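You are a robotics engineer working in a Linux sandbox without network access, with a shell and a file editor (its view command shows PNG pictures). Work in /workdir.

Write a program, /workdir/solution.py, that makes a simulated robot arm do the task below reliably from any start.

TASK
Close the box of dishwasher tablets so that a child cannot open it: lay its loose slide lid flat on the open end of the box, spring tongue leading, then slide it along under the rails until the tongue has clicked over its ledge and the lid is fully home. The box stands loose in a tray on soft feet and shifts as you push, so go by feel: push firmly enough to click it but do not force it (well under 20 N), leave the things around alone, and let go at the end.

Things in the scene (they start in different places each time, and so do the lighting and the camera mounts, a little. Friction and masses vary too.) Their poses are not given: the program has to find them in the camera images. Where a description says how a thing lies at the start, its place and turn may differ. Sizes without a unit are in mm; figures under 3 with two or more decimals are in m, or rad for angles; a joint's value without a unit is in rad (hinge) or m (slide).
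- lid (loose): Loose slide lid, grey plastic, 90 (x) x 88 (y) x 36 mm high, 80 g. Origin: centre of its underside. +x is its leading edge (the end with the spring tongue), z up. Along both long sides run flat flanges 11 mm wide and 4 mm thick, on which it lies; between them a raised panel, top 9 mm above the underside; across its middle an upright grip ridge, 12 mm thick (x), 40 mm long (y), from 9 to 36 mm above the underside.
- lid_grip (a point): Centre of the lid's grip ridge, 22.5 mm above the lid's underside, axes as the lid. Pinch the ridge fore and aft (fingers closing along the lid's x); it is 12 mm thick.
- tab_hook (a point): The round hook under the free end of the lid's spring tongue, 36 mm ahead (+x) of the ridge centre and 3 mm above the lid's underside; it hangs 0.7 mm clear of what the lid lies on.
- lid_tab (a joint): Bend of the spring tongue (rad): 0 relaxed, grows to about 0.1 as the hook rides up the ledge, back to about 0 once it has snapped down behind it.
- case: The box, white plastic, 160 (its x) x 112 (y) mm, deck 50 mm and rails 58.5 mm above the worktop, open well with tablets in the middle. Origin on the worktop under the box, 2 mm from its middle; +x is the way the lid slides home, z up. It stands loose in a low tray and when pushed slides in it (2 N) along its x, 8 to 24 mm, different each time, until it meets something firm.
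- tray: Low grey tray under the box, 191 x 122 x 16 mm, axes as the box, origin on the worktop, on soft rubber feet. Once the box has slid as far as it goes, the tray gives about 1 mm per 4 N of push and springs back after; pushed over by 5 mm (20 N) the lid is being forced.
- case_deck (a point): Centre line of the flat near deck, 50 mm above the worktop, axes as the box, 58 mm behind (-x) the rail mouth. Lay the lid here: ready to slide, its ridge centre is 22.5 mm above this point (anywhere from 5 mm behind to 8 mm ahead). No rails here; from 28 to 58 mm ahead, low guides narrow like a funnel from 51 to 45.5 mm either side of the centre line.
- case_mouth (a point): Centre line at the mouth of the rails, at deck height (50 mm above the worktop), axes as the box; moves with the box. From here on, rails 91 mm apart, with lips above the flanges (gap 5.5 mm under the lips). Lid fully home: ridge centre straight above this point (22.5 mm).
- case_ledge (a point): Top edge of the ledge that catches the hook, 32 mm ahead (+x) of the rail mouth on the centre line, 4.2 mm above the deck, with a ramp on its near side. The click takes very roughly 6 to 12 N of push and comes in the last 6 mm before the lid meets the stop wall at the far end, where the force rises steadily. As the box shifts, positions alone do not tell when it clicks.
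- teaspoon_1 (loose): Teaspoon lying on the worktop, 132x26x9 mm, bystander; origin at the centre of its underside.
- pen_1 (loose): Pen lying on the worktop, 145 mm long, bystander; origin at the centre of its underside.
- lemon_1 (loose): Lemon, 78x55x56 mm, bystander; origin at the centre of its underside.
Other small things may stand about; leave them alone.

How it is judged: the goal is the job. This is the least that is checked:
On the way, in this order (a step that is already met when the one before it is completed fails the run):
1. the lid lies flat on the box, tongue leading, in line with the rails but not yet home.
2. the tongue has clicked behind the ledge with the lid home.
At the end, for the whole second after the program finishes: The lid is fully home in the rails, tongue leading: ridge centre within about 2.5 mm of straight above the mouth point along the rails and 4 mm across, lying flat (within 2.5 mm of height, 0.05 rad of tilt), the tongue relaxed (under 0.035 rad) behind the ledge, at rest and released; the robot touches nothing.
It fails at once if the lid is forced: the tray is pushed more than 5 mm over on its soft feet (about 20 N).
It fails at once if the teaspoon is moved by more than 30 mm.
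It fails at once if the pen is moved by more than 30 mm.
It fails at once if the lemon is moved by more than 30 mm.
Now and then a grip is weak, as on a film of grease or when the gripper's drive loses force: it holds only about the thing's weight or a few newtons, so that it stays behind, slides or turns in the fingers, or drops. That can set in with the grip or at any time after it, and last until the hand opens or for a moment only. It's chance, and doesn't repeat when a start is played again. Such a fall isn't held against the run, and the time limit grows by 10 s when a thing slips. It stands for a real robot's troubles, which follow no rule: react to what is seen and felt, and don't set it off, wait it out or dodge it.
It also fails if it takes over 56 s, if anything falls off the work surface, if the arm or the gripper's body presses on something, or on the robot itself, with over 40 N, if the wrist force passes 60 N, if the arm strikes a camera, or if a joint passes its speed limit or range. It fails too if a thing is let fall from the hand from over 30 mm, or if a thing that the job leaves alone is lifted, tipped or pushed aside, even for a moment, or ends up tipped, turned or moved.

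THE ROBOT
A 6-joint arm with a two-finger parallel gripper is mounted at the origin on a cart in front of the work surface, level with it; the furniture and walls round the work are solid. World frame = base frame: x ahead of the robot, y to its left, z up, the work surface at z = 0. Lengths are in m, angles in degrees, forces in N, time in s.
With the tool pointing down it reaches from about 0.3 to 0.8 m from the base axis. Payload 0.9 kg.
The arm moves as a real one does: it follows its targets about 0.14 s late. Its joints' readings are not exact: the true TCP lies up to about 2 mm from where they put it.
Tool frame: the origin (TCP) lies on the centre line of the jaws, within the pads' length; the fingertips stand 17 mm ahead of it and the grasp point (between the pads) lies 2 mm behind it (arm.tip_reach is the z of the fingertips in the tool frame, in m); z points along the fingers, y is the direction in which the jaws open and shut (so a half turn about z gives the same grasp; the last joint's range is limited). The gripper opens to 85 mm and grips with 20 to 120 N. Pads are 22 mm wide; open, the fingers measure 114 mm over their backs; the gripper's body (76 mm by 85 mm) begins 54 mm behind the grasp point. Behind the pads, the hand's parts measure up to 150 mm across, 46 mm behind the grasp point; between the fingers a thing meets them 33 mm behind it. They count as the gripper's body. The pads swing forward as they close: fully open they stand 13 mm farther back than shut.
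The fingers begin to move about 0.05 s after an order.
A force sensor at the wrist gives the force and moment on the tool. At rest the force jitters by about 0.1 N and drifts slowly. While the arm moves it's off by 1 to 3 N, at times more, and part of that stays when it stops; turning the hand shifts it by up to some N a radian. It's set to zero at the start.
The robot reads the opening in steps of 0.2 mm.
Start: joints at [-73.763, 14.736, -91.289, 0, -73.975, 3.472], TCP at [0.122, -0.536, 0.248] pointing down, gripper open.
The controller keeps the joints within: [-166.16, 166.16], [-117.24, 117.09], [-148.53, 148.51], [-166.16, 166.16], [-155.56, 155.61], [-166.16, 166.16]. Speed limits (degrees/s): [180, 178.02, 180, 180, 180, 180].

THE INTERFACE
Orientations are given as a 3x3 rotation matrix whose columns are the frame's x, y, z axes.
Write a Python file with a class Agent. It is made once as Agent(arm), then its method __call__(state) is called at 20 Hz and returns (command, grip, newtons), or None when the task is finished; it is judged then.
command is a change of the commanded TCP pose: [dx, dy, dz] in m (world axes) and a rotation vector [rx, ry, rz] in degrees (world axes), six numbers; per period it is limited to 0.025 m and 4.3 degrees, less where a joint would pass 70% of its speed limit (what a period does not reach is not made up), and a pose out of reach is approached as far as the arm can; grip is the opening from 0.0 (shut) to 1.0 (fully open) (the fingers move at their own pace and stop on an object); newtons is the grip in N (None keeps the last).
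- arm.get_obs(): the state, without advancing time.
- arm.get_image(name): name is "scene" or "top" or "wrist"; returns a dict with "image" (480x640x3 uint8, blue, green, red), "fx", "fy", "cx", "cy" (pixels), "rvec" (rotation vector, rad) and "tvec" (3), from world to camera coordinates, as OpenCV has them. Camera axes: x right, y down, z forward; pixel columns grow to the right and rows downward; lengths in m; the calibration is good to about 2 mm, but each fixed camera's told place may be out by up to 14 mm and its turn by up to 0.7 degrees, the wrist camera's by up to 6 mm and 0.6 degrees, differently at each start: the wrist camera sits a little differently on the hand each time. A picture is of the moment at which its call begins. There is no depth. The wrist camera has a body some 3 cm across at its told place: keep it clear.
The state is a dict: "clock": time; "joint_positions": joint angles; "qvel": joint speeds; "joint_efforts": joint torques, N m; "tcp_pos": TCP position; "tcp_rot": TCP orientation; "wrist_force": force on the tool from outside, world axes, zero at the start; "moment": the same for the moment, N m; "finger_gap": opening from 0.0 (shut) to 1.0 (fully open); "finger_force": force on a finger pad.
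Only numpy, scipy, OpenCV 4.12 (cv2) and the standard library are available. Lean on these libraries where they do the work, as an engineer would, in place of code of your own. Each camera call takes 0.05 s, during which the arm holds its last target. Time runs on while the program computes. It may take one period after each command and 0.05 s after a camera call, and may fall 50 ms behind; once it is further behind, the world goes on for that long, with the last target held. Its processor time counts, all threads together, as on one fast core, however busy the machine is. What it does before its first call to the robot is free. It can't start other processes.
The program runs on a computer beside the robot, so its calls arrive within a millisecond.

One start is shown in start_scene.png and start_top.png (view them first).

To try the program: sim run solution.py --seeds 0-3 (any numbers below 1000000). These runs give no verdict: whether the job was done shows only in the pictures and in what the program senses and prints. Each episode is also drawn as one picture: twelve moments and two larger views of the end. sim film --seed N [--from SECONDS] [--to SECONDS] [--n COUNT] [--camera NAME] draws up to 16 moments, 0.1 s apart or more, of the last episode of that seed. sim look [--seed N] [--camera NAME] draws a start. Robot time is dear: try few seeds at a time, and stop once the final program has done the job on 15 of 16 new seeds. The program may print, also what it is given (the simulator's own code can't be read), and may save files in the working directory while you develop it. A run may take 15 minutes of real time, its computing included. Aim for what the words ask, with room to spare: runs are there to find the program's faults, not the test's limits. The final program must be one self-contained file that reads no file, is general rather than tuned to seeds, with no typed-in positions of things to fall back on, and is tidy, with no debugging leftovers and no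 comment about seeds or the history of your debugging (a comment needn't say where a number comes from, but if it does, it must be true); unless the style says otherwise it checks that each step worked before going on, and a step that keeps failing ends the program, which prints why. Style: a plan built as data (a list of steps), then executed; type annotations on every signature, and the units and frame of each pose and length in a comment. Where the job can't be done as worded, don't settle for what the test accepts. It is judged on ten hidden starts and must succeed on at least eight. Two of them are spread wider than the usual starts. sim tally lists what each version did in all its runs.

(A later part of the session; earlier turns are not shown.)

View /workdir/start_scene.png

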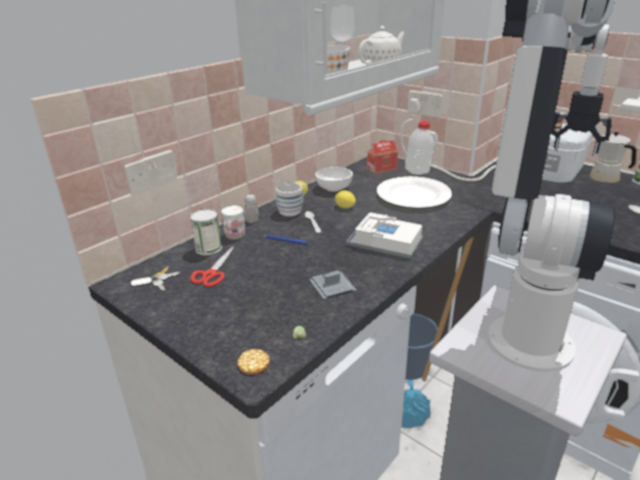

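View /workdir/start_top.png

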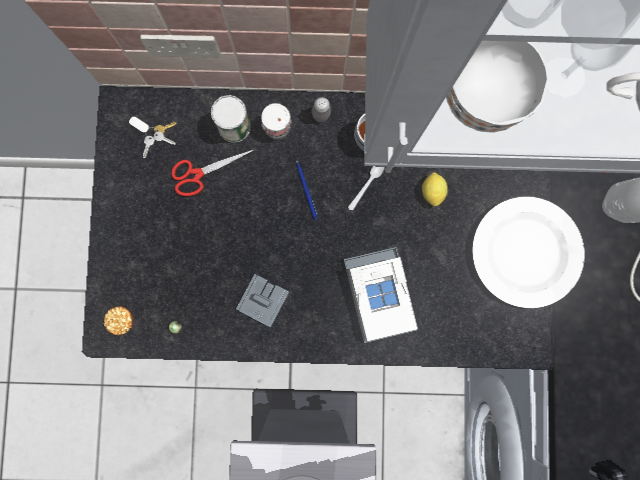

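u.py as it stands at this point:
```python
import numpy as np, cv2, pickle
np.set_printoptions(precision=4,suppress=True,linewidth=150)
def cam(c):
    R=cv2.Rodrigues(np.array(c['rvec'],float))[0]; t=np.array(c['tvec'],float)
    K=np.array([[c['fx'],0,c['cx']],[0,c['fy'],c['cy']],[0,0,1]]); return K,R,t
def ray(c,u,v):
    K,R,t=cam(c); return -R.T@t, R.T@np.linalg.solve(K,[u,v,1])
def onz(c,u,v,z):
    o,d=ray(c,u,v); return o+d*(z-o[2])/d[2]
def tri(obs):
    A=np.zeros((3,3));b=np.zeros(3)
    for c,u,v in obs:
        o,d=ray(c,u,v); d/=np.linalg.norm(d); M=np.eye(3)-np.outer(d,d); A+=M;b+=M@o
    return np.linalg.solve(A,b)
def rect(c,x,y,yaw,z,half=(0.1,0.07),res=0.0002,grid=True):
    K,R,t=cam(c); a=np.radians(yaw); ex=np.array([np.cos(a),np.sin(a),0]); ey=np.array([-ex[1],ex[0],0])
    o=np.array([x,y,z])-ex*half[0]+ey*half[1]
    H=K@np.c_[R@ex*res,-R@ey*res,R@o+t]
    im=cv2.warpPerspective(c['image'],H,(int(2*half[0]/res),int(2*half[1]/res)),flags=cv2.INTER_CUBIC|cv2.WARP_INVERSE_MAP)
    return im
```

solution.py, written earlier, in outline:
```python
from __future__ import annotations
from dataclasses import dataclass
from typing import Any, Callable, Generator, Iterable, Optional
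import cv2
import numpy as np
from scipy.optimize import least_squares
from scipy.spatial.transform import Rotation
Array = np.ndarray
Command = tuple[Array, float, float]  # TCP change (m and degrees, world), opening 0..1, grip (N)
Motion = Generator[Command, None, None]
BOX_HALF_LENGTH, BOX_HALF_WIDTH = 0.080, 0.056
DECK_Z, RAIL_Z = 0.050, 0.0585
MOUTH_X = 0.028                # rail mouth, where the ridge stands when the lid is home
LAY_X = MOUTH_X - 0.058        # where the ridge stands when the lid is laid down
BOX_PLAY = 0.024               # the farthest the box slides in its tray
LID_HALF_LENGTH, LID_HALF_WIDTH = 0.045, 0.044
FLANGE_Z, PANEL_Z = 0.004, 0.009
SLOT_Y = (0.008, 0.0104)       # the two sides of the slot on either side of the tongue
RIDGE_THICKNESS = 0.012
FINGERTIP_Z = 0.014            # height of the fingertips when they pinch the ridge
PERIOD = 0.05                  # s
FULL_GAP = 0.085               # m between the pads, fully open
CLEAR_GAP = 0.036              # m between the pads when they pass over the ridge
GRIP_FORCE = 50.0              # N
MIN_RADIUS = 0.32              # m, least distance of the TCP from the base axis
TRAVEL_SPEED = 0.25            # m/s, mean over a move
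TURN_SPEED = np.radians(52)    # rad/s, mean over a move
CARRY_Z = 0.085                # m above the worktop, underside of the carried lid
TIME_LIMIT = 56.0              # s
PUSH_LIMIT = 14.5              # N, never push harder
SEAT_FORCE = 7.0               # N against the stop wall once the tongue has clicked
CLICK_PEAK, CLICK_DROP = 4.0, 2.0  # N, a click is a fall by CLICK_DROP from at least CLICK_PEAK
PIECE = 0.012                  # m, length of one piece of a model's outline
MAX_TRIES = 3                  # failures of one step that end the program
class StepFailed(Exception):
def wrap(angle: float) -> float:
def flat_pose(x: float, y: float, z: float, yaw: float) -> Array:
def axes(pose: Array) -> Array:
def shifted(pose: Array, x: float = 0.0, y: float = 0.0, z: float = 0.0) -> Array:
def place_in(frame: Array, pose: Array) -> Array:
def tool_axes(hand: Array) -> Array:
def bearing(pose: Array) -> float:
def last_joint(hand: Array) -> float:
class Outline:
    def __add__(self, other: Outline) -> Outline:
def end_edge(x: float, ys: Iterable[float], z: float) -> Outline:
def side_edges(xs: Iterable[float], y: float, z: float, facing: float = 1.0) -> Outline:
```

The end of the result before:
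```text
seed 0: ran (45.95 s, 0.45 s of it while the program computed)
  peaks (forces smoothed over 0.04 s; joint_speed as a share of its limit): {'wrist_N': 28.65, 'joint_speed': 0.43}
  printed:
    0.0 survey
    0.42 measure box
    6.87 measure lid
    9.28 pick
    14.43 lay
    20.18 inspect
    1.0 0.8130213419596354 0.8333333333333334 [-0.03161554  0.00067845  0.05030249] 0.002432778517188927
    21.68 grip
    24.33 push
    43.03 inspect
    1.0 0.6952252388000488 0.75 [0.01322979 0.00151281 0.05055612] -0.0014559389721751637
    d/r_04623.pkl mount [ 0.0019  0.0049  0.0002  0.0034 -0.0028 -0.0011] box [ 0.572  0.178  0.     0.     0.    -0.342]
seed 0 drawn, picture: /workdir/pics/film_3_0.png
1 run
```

```bash
cd /workdir; python3 -c "import matplotlib; print(matplotlib.__version__)"; cat > tr.py <<'E'
from u import *
from solution import *
import sys
shots,rows,m=pickle.load(open(sys.argv[1],'rb')); a,b,k=map(float,sys.argv[2:5])
box=[r[2] for r in rows if r[0]['clock']>=a][0]; A=axes(box)
for i,(st,tg,_,lid,n) in enumerate(rows):
    if a<=st['clock']<=b and i%k==0: print('%.2f'%st['clock'],'tgt',(place_in(box,tg)*1e3).round(1),'tcp',(place_in(box,st['tcp_pos'])*1e3).round(1),'F',(A.T@st['wrist_force']).round(1),'gap %.1f ff %.0f'%(st['finger_gap']*85,st['finger_force']),'/'.join(n[1:]))
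E
python3 tr.py d/r_04623.pkl 11 28 3;python3 tr.py d/r_04623.pkl 28 44 12; python3 -c "
from u import *
s,r,m=pickle.load(open('d/r_04623.pkl','rb'))
im=[x[2]['image'] for x in s[1:]]
cv2.imwrite('m1.png',np.vstack([np.hstack(im[i:i+2]) for i in (0,2,4)]))"
```

View /workdir/m1.png

View /workdir/pics/film_3_0.png

```text
11.13 tgt [  85.6 -405.1   64.6] tcp [  83.2 -403.4   69.1] F [-0.6 -4.   0.2] gap 36.0 ff 0 pick/grip/glide
11.28 tgt [  86.6 -405.7   63.1] tcp [  85.3 -404.9   65.7] F [-0.7 -3.7  0.1] gap 36.0 ff 0 pick/grip/glide
11.43 tgt [  86.6 -405.8   63. ] tcp [  86.4 -405.7   63.8] F [-0.  -3.6 -0.6] gap 36.0 ff 0 pick/grip/trim/wait
11.58 tgt [  86.6 -405.8   63. ] tcp [  86.7 -406.    63.5] F [-0.2 -3.5 -0. ] gap 36.0 ff 0 pick/grip/trim/wait
11.73 tgt [  86.6 -405.8   63. ] tcp [  86.8 -406.1   63.6] F [-0.  -3.4  0. ] gap 36.0 ff 0 pick/grip/trim/wait
11.88 tgt [  86.7 -405.9   63.3] tcp [  86.8 -406.1   63.6] F [-0.3 -3.5 -0. ] gap 36.0 ff 0 pick/grip/trim/glide
12.03 tgt [  86.6 -405.8   63. ] tcp [  87.  -406.1   63.6] F [-0.1 -3.6 -0.1] gap 36.0 ff 0 pick/grip/trim/glide
12.18 tgt [  86.6 -405.8   63. ] tcp [  87.2 -406.1   63.6] F [-0.2 -3.4  0.1] gap 36.0 ff 0 pick/grip/lower/force_at_rest/wait
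12.33 tgt [  86.6 -405.8   63. ] tcp [  87.3 -406.1   63.5] F [-0.  -3.2  0.3] gap 36.0 ff 0 pick/grip/lower/force_at_rest
12.48 tgt [  86.6 -405.8   61.1] tcp [  87.1 -406.1   63.3] F [-0.2 -3.4  0.1] gap 36.0 ff 0 pick/grip/lower
12.63 tgt [  86.6 -405.8   55.5] tcp [  87.7 -406.1   62.3] F [-0.5 -3.3  0.6] gap 36.0 ff 0 pick/grip/lower
12.78 tgt [  86.6 -405.8   49.8] tcp [  88.  -406.1   57.4] F [-0.6 -3.5  0.3] gap 36.0 ff 0 pick/grip/lower
12.93 tgt [  86.6 -405.8   44.2] tcp [  87.1 -406.1   51.1] F [-0.1 -3.7 -0. ] gap 36.0 ff 0 pick/grip/lower
13.08 tgt [  86.6 -405.8   38.5] tcp [  86.8 -406.1   45.3] F [ 0.4 -3.2  0.4] gap 36.0 ff 0 pick/grip/lower
13.23 tgt [  86.6 -405.8   32.9] tcp [  86.7 -406.1   39.6] F [-0.1 -3.4 -0.1] gap 36.0 ff 0 pick/grip/lower
13.38 tgt [  86.6 -405.8   31. ] tcp [  86.6 -406.1   34. ] F [-0.  -3.5 -0.2] gap 36.0 ff 0 pick/grip/set_gap/wait
13.53 tgt [  86.6 -405.8   31. ] tcp [  86.3 -406.1   30.9] F [-0.4 -3.2 -0.3] gap 15.3 ff 0 pick/grip/set_gap/wait
13.68 tgt [  86.6 -405.8   32.1] tcp [  86.6 -406.1   31. ] F [-0.9 -5.   9.9] gap 10.8 ff 53 pick/holding
13.83 tgt [  86.6 -405.8   45.9] tcp [  86.6 -406.1   31. ] F [-0.8 -5.4  8.8] gap 10.8 ff 53 pick/holding
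13.98 tgt [  86.6 -405.8   69.3] tcp [  83.3 -405.8   38. ] F [-0.8 -3.8 -0.5] gap 10.8 ff 51 pick/holding
14.13 tgt [  86.6 -405.8   94. ] tcp [  84.6 -405.7   62. ] F [-0.4 -3.4 -1. ] gap 10.8 ff 51 pick/holding
14.28 tgt [  86.6 -405.8  111.9] tcp [  85.9 -405.6   87.9] F [ 0.1 -3.5 -0.7] gap 10.8 ff 51 pick/holding
14.43 tgt [  86.4 -405.1  116. ] tcp [  86.4 -405.7  107.8] F [-0.4 -3.4 -1.2] gap 10.8 ff 51 lay/holding
14.58 tgt [  83.8 -395.9  116. ] tcp [  86.5 -405.1  115.2] F [-0.3 -3.7 -1.4] gap 10.8 ff 51 lay/holding
14.73 tgt [  78.4 -377.   116. ] tcp [  86.1 -397.9  116.9] F [ 0.2 -4.4 -0.5] gap 10.8 ff 51 lay/holding
14.88 tgt [  70.6 -350.2  116. ] tcp [  79.5 -380.7  116.3] F [-0.3 -5.  -1.8] gap 10.8 ff 51 lay/holding
15.03 tgt [  61.1 -316.9  116. ] tcp [  72.3 -355.3  116.4] F [-0.2 -4.4 -1. ] gap 10.8 ff 51 lay/holding
15.18 tgt [  50.2 -279.1  116. ] tcp [  63.2 -323.4  116.6] F [-0.4 -2.9 -1. ] gap 10.8 ff 51 lay/holding
15.33 tgt [  38.4 -238.1  116. ] tcp [  52.7 -286.5  116.7] F [-1.1 -3.7 -2.2] gap 10.8 ff 51 lay/holding
15.48 tgt [  26.3 -195.8  116. ] tcp [  41.1 -246.2  116.8] F [-0.6 -3.9 -0. ] gap 10.8 ff 51 lay/holding
15.63 tgt [  14.2 -153.8  116. ] tcp [  28.9 -204.2  116.8] F [ 0.4 -3.8 -0.8] gap 10.8 ff 51 lay/holding
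15.78 tgt [   2.7 -113.7  116. ] tcp [  15.3 -162.8  117.3] F [ 0.1 -2.6 -0.9] gap 10.8 ff 51 lay/holding
15.93 tgt [ -7.8 -77.2 116. ] tcp [   4.5 -121.9  118.1] F [-0.1 -3.5 -1.5] gap 10.8 ff 51 lay/holding
16.08 tgt [-16.8 -45.9 116. ] tcp [ -6.5 -84.6 118. ] F [ 0.8 -3.3 -1.1] gap 10.8 ff 51 lay/holding
16.23 tgt [-23.8 -21.5 116. ] tcp [-16.  -52.2 118. ] F [-0.3 -3.5 -1.8] gap 10.8 ff 51 lay/holding
16.38 tgt [-28.4  -5.6 116. ] tcp [-23.6 -26.3 117.9] F [-1. -4. -1.] gap 10.8 ff 51 lay/holding
16.53 tgt [-30.   0. 116.] tcp [-28.5  -8.6 117.5] F [-1.  -2.7 -0.5] gap 10.8 ff 51 lay/holding
16.68 tgt [-30.   0. 116.] tcp [-30.3  -1.  116.4] F [-1.  -3.1 -1. ] gap 10.8 ff 51 lay/holding
16.83 tgt [-30.   0. 116.] tcp [-30.2  -0.2 116.2] F [-0.5 -3.4 -1. ] gap 10.8 ff 51 lay/holding
16.98 tgt [-30.   -0.1 116.1] tcp [-30.   -0.1 116.1] F [-0.4 -3.3 -0.8] gap 10.8 ff 51 lay/holding
17.13 tgt [-30.  -0. 116.] tcp [-29.9  -0.1 116. ] F [-0.5 -3.5 -0.8] gap 10.8 ff 51 lay/holding
17.28 tgt [-30.   0. 116.] tcp [-29.8  -0.2 115.9] F [-0.4 -3.5 -0.9] gap 10.8 ff 51 lay/lower/force_at_rest/wait
17.43 tgt [-30.   0. 116.] tcp [-29.9   0.1 115.8] F [-0.4 -3.6 -1.1] gap 10.8 ff 51 lay/lower/force_at_rest/wait
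17.58 tgt [-30.   0. 116.] tcp [-30.    0.2 115.8] F [-0.5 -3.6 -0.9] gap 10.8 ff 51 lay/lower/force_at_rest
17.73 tgt [-30.    0.  113.1] tcp [-30.    0.2 115.8] F [-0.5 -3.6 -1.1] gap 10.8 ff 51 lay/lower
17.88 tgt [-30.    0.  108.9] tcp [-30.1   0.  114.4] F [-0.7 -3.5 -1. ] gap 10.8 ff 51 lay/lower
18.03 tgt [-30.    0.  104.6] tcp [-28.8   1.3 111.1] F [-0.4 -3.4 -0.6] gap 10.8 ff 51 lay/lower
18.18 tgt [-30.    0.  100.3] tcp [-29.4   0.8 106. ] F [-0.6 -3.9 -1.3] gap 10.8 ff 51 lay/lower
18.33 tgt [-30.   0.  96.] tcp [-29.7   0.4 101.3] F [-0.2 -3.6 -0.5] gap 10.8 ff 51 lay/lower
18.48 tgt [-30.    0.   91.7] tcp [-29.9   0.3  96.8] F [-0.4 -3.7 -1.1] gap 10.8 ff 51 lay/lower
18.63 tgt [-30.    0.   87.4] tcp [-29.9   0.2  92.5] F [-0.7 -3.2 -1.2] gap 10.8 ff 51 lay/lower
18.78 tgt [-30.   0.  86.] tcp [-30.    0.2  88.1] F [-0.6 -3.2 -0.5] gap 10.8 ff 51 lay/lower/force_at_rest/wait
18.93 tgt [-30.   0.  86.] tcp [-30.1   0.1  85.8] F [-0.3 -3.4 -1.1] gap 10.8 ff 51 lay/lower/force_at_rest
19.08 tgt [-30.   0.  86.] tcp [-30.    0.2  85.8] F [-0.4 -3.5 -0.8] gap 10.8 ff 51 lay/lower/force_at_rest
19.23 tgt [-30.    0.   85.1] tcp [-30.    0.2  85.8] F [-0.5 -3.3 -0.7] gap 10.8 ff 51 lay/lower
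19.38 tgt [-30.    0.   84.2] tcp [-29.8   0.3  85.4] F [-0.5 -3.5 -0.9] gap 10.8 ff 51 lay/lower
19.53 tgt [-30.    0.   83.3] tcp [-30.    0.2  84.2] F [-0.5 -3.5 -0.9] gap 10.8 ff 51 lay/lower
19.68 tgt [-30.    0.   82.4] tcp [-30.    0.2  83.3] F [-0.5 -3.2 -0.9] gap 10.8 ff 51 lay/lower
19.83 tgt [-30.    0.   81.5] tcp [-30.    0.2  82.4] F [-0.5 -3.4 -0.9] gap 10.8 ff 51 lay/lower
19.98 tgt [-30.    0.   80.6] tcp [-30.    0.2  81.5] F [-0.5 -3.5 -0.8] gap 10.8 ff 51 lay/lower
20.13 tgt [-30.    0.   80.9] tcp [-29.9   0.2  80.9] F [-0.9 -4.   4.6] gap 10.8 ff 52 lay/lower
20.28 tgt [-30.    0.   80.9] tcp [-29.8   0.3  80.7] F [-0.5 -3.4  0.6] gap 16.7 ff 0 inspect/set_gap/wait
20.43 tgt [-30.    0.   80.9] tcp [-29.8   0.2  80.6] F [-0.4 -3.3  0.2] gap 35.8 ff 0 inspect/set_gap/wait
20.58 tgt [-30.    0.   86.3] tcp [-29.8   0.2  80.6] F [-0.5 -3.2  0.2] gap 36.0 ff 0 inspect/glide
20.73 tgt [-30.    0.  104.8] tcp [-31.1  -1.   81.3] F [-0.9 -3.3 -1.3] gap 36.0 ff 0 inspect/glide
20.88 tgt [-30.    0.  115.9] tcp [-31.8  -1.7  96.8] F [-0.1 -3.6 -0.3] gap 36.0 ff 0 inspect/glide
21.03 tgt [-25.8 -24.8 129.7] tcp [-30.1  -0.1 113.6] F [-0.5 -2.8  0.4] gap 36.0 ff 0 inspect/glide
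21.18 tgt [-21.7 -49.6 143.5] tcp [-27.1 -15.7 126.7] F [-0.3 -2.9 -0.1] gap 36.0 ff 0 inspect/glide
21.33 tgt [-21.7 -49.6 143.5] tcp [-21.4 -42.3 142.9] F [ 0.4 -4.2  0.9] gap 36.0 ff 0 inspect/look/wait
21.48 tgt [-21.7 -49.6 143.5] tcp [-20.9 -48.3 144.5] F [-0.6 -3.4 -0. ] gap 36.0 ff 0 inspect/look/wait
21.63 tgt [-21.7 -49.6 143.5] tcp [-21.5 -48.7 144. ] F [-0.4 -3.2 -0.2] gap 36.0 ff 0 inspect/look/wait
21.83 tgt [-26.6 -24.3 128.4] tcp [-21.6 -48.9 143.8] F [-0.1 -3.2  0.5] gap 36.0 ff 0 grip/glide
21.98 tgt [-31.6   0.9 113.3] tcp [-25.2 -33.4 132.8] F [-0.7 -4.4  0.7] gap 36.0 ff 0 grip/glide
22.13 tgt [-31.6   0.9 113.3] tcp [-31.9  -6.7 114.6] F [-0.7 -2.4 -0.8] gap 36.0 ff 0 grip/trim/wait
22.28 tgt [-31.6   0.9 113.3] tcp [-32.5  -0.5 112.3] F [-0.6 -3.2  0.1] gap 36.0 ff 0 grip/trim/wait
22.43 tgt [-31.7   0.3 112.9] tcp [-31.7   0.2 112.8] F [-0.5 -3.1  0.2] gap 36.0 ff 0 grip/trim/glide
22.58 tgt [-31.6   0.7 113.2] tcp [-31.4   0.5 113. ] F [-0.5 -3.3  0.1] gap 36.0 ff 0 grip/trim/glide
22.73 tgt [-31.6   0.9 113.3] tcp [-31.2   0.8 113.2] F [-0.7 -3.3  0.2] gap 36.0 ff 0 grip/lower/force_at_rest/wait
22.88 tgt [-31.6   0.9 113.3] tcp [-31.4   1.4 113.3] F [-0.5 -3.1 -0. ] gap 36.0 ff 0 grip/lower/force_at_rest/wait
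23.03 tgt [-31.6   0.9 113.3] tcp [-31.5   1.6 113.3] F [-0.6 -3.3  0.1] gap 36.0 ff 0 grip/lower/force_at_rest
23.18 tgt [-31.6   0.9 109.5] tcp [-31.5   1.6 113.3] F [-0.7 -3.4  0.1] gap 36.0 ff 0 grip/lower
23.33 tgt [-31.6   0.9 103.9] tcp [-30.3   2.8 113. ] F [-0.6 -3.2  0.4] gap 36.0 ff 0 grip/lower
23.48 tgt [-31.6   0.9  98.2] tcp [-29.5   3.5 108.1] F [-0.3 -3.1  0.2] gap 36.0 ff 0 grip/lower
23.63 tgt [-31.6   0.9  92.6] tcp [-30.7   2.4 100.7] F [-0.3 -3.1 -0.2] gap 36.0 ff 0 grip/lower
23.78 tgt [-31.6   0.9  86.9] tcp [-31.1   2.   94.4] F [-0.1 -2.8  0.6] gap 36.0 ff 0 grip/lower
23.93 tgt [-31.6   0.9  81.3] tcp [-31.3   1.9  88.5] F [-0.  -3.4 -0.1] gap 36.0 ff 0 grip/lower
24.08 tgt [-31.6   0.9  81.3] tcp [-31.5   1.7  83. ] F [-0.5 -3.2 -0.4] gap 30.1 ff 0 grip/set_gap/wait
24.23 tgt [-31.6   0.9  81.3] tcp [-31.4   1.8  81.6] F [ 0.3 -3.1  9. ] gap 10.8 ff 52 grip/set_gap/wait
24.38 tgt [-31.6   0.9  81.3] tcp [-31.4   1.8  81.7] F [-0.7 -4.   7.8] gap 10.8 ff 52 push/force_at_rest/wait
24.53 tgt [-31.6   0.9  81.3] tcp [-31.4   1.8  81.7] F [-0.6 -3.9  7.9] gap 10.8 ff 52 push/force_at_rest
24.68 tgt [-31.6   0.9  81.3] tcp [-31.4   1.8  81.7] F [-0.6 -3.8  7.9] gap 10.8 ff 52 push/force_at_rest
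24.83 tgt [-27.1   0.9  81.3] tcp [-31.4   1.8  81.7] F [-0.8 -3.8  7.9] gap 10.8 ff 52 push
24.98 tgt [-22.6   0.9  81.3] tcp [-30.    2.7  81.6] F [-2.9 -6.1 12.2] gap 10.8 ff 53 push
25.13 tgt [-18.1   0.9  81.3] tcp [-25.9   3.1  81.6] F [-2.8 -6.2 12.5] gap 10.8 ff 53 push
25.28 tgt [-13.6   0.9  81.3] tcp [-21.4   3.2  81.6] F [-2.6 -6.4 12.8] gap 10.8 ff 53 push
25.43 tgt [-9.1  0.9 81.3] tcp [-17.    3.6  81.7] F [-4.  -3.6 12. ] gap 10.8 ff 53 push
25.58 tgt [-4.6  0.9 81.3] tcp [-12.8   3.6  81.7] F [-4.4 -4.7 12.8] gap 10.8 ff 53 push
25.73 tgt [-4.2  0.9 81.3] tcp [-8.9  3.2 81.6] F [-7.7 -6.1 16.6] gap 10.8 ff 53 push
25.88 tgt [-3.8  0.9 81.3] tcp [-7.9  3.1 81.6] F [-8.3 -6.2 16.4] gap 10.8 ff 53 push
26.03 tgt [-3.4  0.9 81.3] tcp [-7.1  2.9 81.6] F [-5.  -7.7 15. ] gap 10.8 ff 53 push
26.18 tgt [-3.1  0.9 81.3] tcp [-6.6  2.8 81.6] F [-5.7 -7.8 15.5] gap 10.8 ff 53 push
26.33 tgt [-2.7  0.9 81.3] tcp [-6.4  2.8 81.6] F [-6.3 -7.9 15.7] gap 10.8 ff 53 push
26.48 tgt [-2.3  0.9 81.3] tcp [-6.1  2.7 81.6] F [-6.7 -8.1 16.1] gap 10.8 ff 53 push
26.63 tgt [-1.9  0.9 81.3] tcp [-5.6  2.7 81.6] F [-6.4 -8.3 15.8] gap 10.8 ff 53 push
26.78 tgt [-1.6  0.9 81.3] tcp [-5.4  2.7 81.6] F [-6.8 -8.5 16.1] gap 10.8 ff 53 push
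26.93 tgt [-1.2  0.9 81.3] tcp [-5.   2.7 81.6] F [-6.3 -8.8 16.1] gap 10.8 ff 53 push
27.08 tgt [-0.8  0.9 81.3] tcp [-4.6  2.6 81.6] F [-6.3 -8.8 16. ] gap 10.8 ff 53 push
27.23 tgt [-0.4  0.9 81.3] tcp [-4.2  2.6 81.6] F [-6.5 -8.7 15.9] gap 10.8 ff 53 push
27.38 tgt [-0.1  0.9 81.3] tcp [-3.8  2.6 81.6] F [-6.5 -8.8 16. ] gap 10.8 ff 53 push
27.53 tgt [ 0.3  0.9 81.3] tcp [-3.4  2.6 81.6] F [-6.3 -8.8 16.3] gap 10.8 ff 53 push
27.68 tgt [ 0.7  0.9 81.3] tcp [-3.1  2.6 81.6] F [-6.5 -8.9 15.9] gap 10.8 ff 53 push
27.83 tgt [ 1.1  0.9 81.3] tcp [-2.7  2.5 81.6] F [-6.7 -8.9 16.1] gap 10.8 ff 53 push
27.98 tgt [ 1.4  0.9 81.3] tcp [-2.3  2.5 81.6] F [-6.6 -9.1 16.1] gap 10.8 ff 53 push
28.28 tgt [ 2.1  0.7 81.3] tcp [-1.6  2.3 81.6] F [-6.8 -9.1 16.3] gap 10.8 ff 53 push
28.88 tgt [ 3.6  0.7 81.3] tcp [-0.1  2.3 81.6] F [-6.4 -9.2 16.2] gap 10.8 ff 53 push
29.48 tgt [ 5.1  0.7 81.3] tcp [ 1.4  2.3 81.6] F [-6.3 -9.1 16.2] gap 10.8 ff 53 push
30.08 tgt [ 6.6  0.7 81.3] tcp [ 2.9  2.3 81.7] F [-6.3 -9.2 16.1] gap 10.8 ff 53 push
30.68 tgt [ 8.1  0.7 81.3] tcp [ 4.4  2.3 81.6] F [-6.4 -9.3 16.4] gap 10.8 ff 53 push
31.28 tgt [ 9.6  0.7 81.3] tcp [ 5.9  2.3 81.7] F [-6.4 -9.1 16.2] gap 10.8 ff 53 push
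31.88 tgt [11.1  0.7 81.3] tcp [ 7.4  2.3 81.6] F [-6.4 -9.2 16.2] gap 10.8 ff 53 push
32.48 tgt [12.6  0.7 81.3] tcp [ 8.9  2.3 81.6] F [-6.4 -9.1 16.3] gap 10.8 ff 53 push
33.08 tgt [14.1  0.7 81.3] tcp [10.4  2.3 81.6] F [-6.4 -9.3 16.4] gap 10.8 ff 53 push
33.68 tgt [15.6  0.7 81.3] tcp [11.9  2.3 81.6] F [-6.3 -9.3 16.2] gap 10.8 ff 53 push
34.28 tgt [17.1  0.7 81.3] tcp [13.4  2.3 81.6] F [-6.4 -9.3 16.3] gap 10.8 ff 53 push
34.88 tgt [18.6  0.7 81.3] tcp [14.9  2.4 81.7] F [-6.4 -9.2 16.3] gap 10.8 ff 53 push
35.48 tgt [20.1  0.7 81.3] tcp [16.4  2.4 81.7] F [-6.3 -9.5 16. ] gap 10.8 ff 53 push
36.08 tgt [21.6  0.7 81.3] tcp [17.9  2.4 81.7] F [-6.4 -9.4 16.3] gap 10.8 ff 53 push
36.68 tgt [23.1  0.7 81.3] tcp [19.4  2.4 81.7] F [-6.4 -9.5 15.9] gap 10.8 ff 53 push
37.28 tgt [24.6  0.7 81.3] tcp [20.9  2.4 81.7] F [-6.3 -9.4 15.9] gap 10.8 ff 53 push
37.88 tgt [26.1  0.7 81.3] tcp [22.4  2.4 81.7] F [-6.5 -9.6 16.1] gap 10.8 ff 53 push
38.48 tgt [27.6  0.7 81.3] tcp [23.9  2.4 81.7] F [-6.2 -9.3 15.9] gap 10.8 ff 53 push
39.08 tgt [29.1  0.7 81.3] tcp [25.3  2.4 81.7] F [-6.7 -9.2 16. ] gap 10.8 ff 53 push
39.68 tgt [30.6  0.7 81.3] tcp [26.7  2.4 81.7] F [-7.3 -9.1 16.6] gap 10.8 ff 53 push
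40.28 tgt [32.1  0.7 81.3] tcp [28.   2.4 81.7] F [-8.  -9.  16.7] gap 10.8 ff 53 push
40.88 tgt [33.6  0.7 81.3] tcp [29.4  2.4 81.6] F [-8.9 -9.  17.2] gap 10.8 ff 53 push
41.48 tgt [35.1  0.7 81.3] tcp [30.4  2.4 81.6] F [-10.5  -8.6  17.8] gap 10.8 ff 53 push
42.08 tgt [36.6  0.7 81.3] tcp [31.4  2.4 81.6] F [-12.6  -8.9  19.1] gap 10.8 ff 54 push
42.68 tgt [38.1  0.7 81.3] tcp [32.4  2.4 81.6] F [-14.4  -9.3  20.5] gap 10.8 ff 54 push
43.28 tgt [34.1  0.7 81.3] tcp [32.8  2.7 79.8] F [-0.5 -3.3  0.2] gap 35.8 ff 0 inspect/set_gap/wait
43.88 tgt [  0.4 -29.8 132.8] tcp [ 32.6   0.2 118. ] F [ 1.7 -2.   0.7] gap 36.0 ff 0 inspect/glide
Traceback (most recent call last):
  File "<string>", line 1, in <module>
    import matplotlib; print(matplotlib.__version__)
    ^^^^^^^^^^^^^^^^^
ModuleNotFoundError: No module named 'matplotlib'
```

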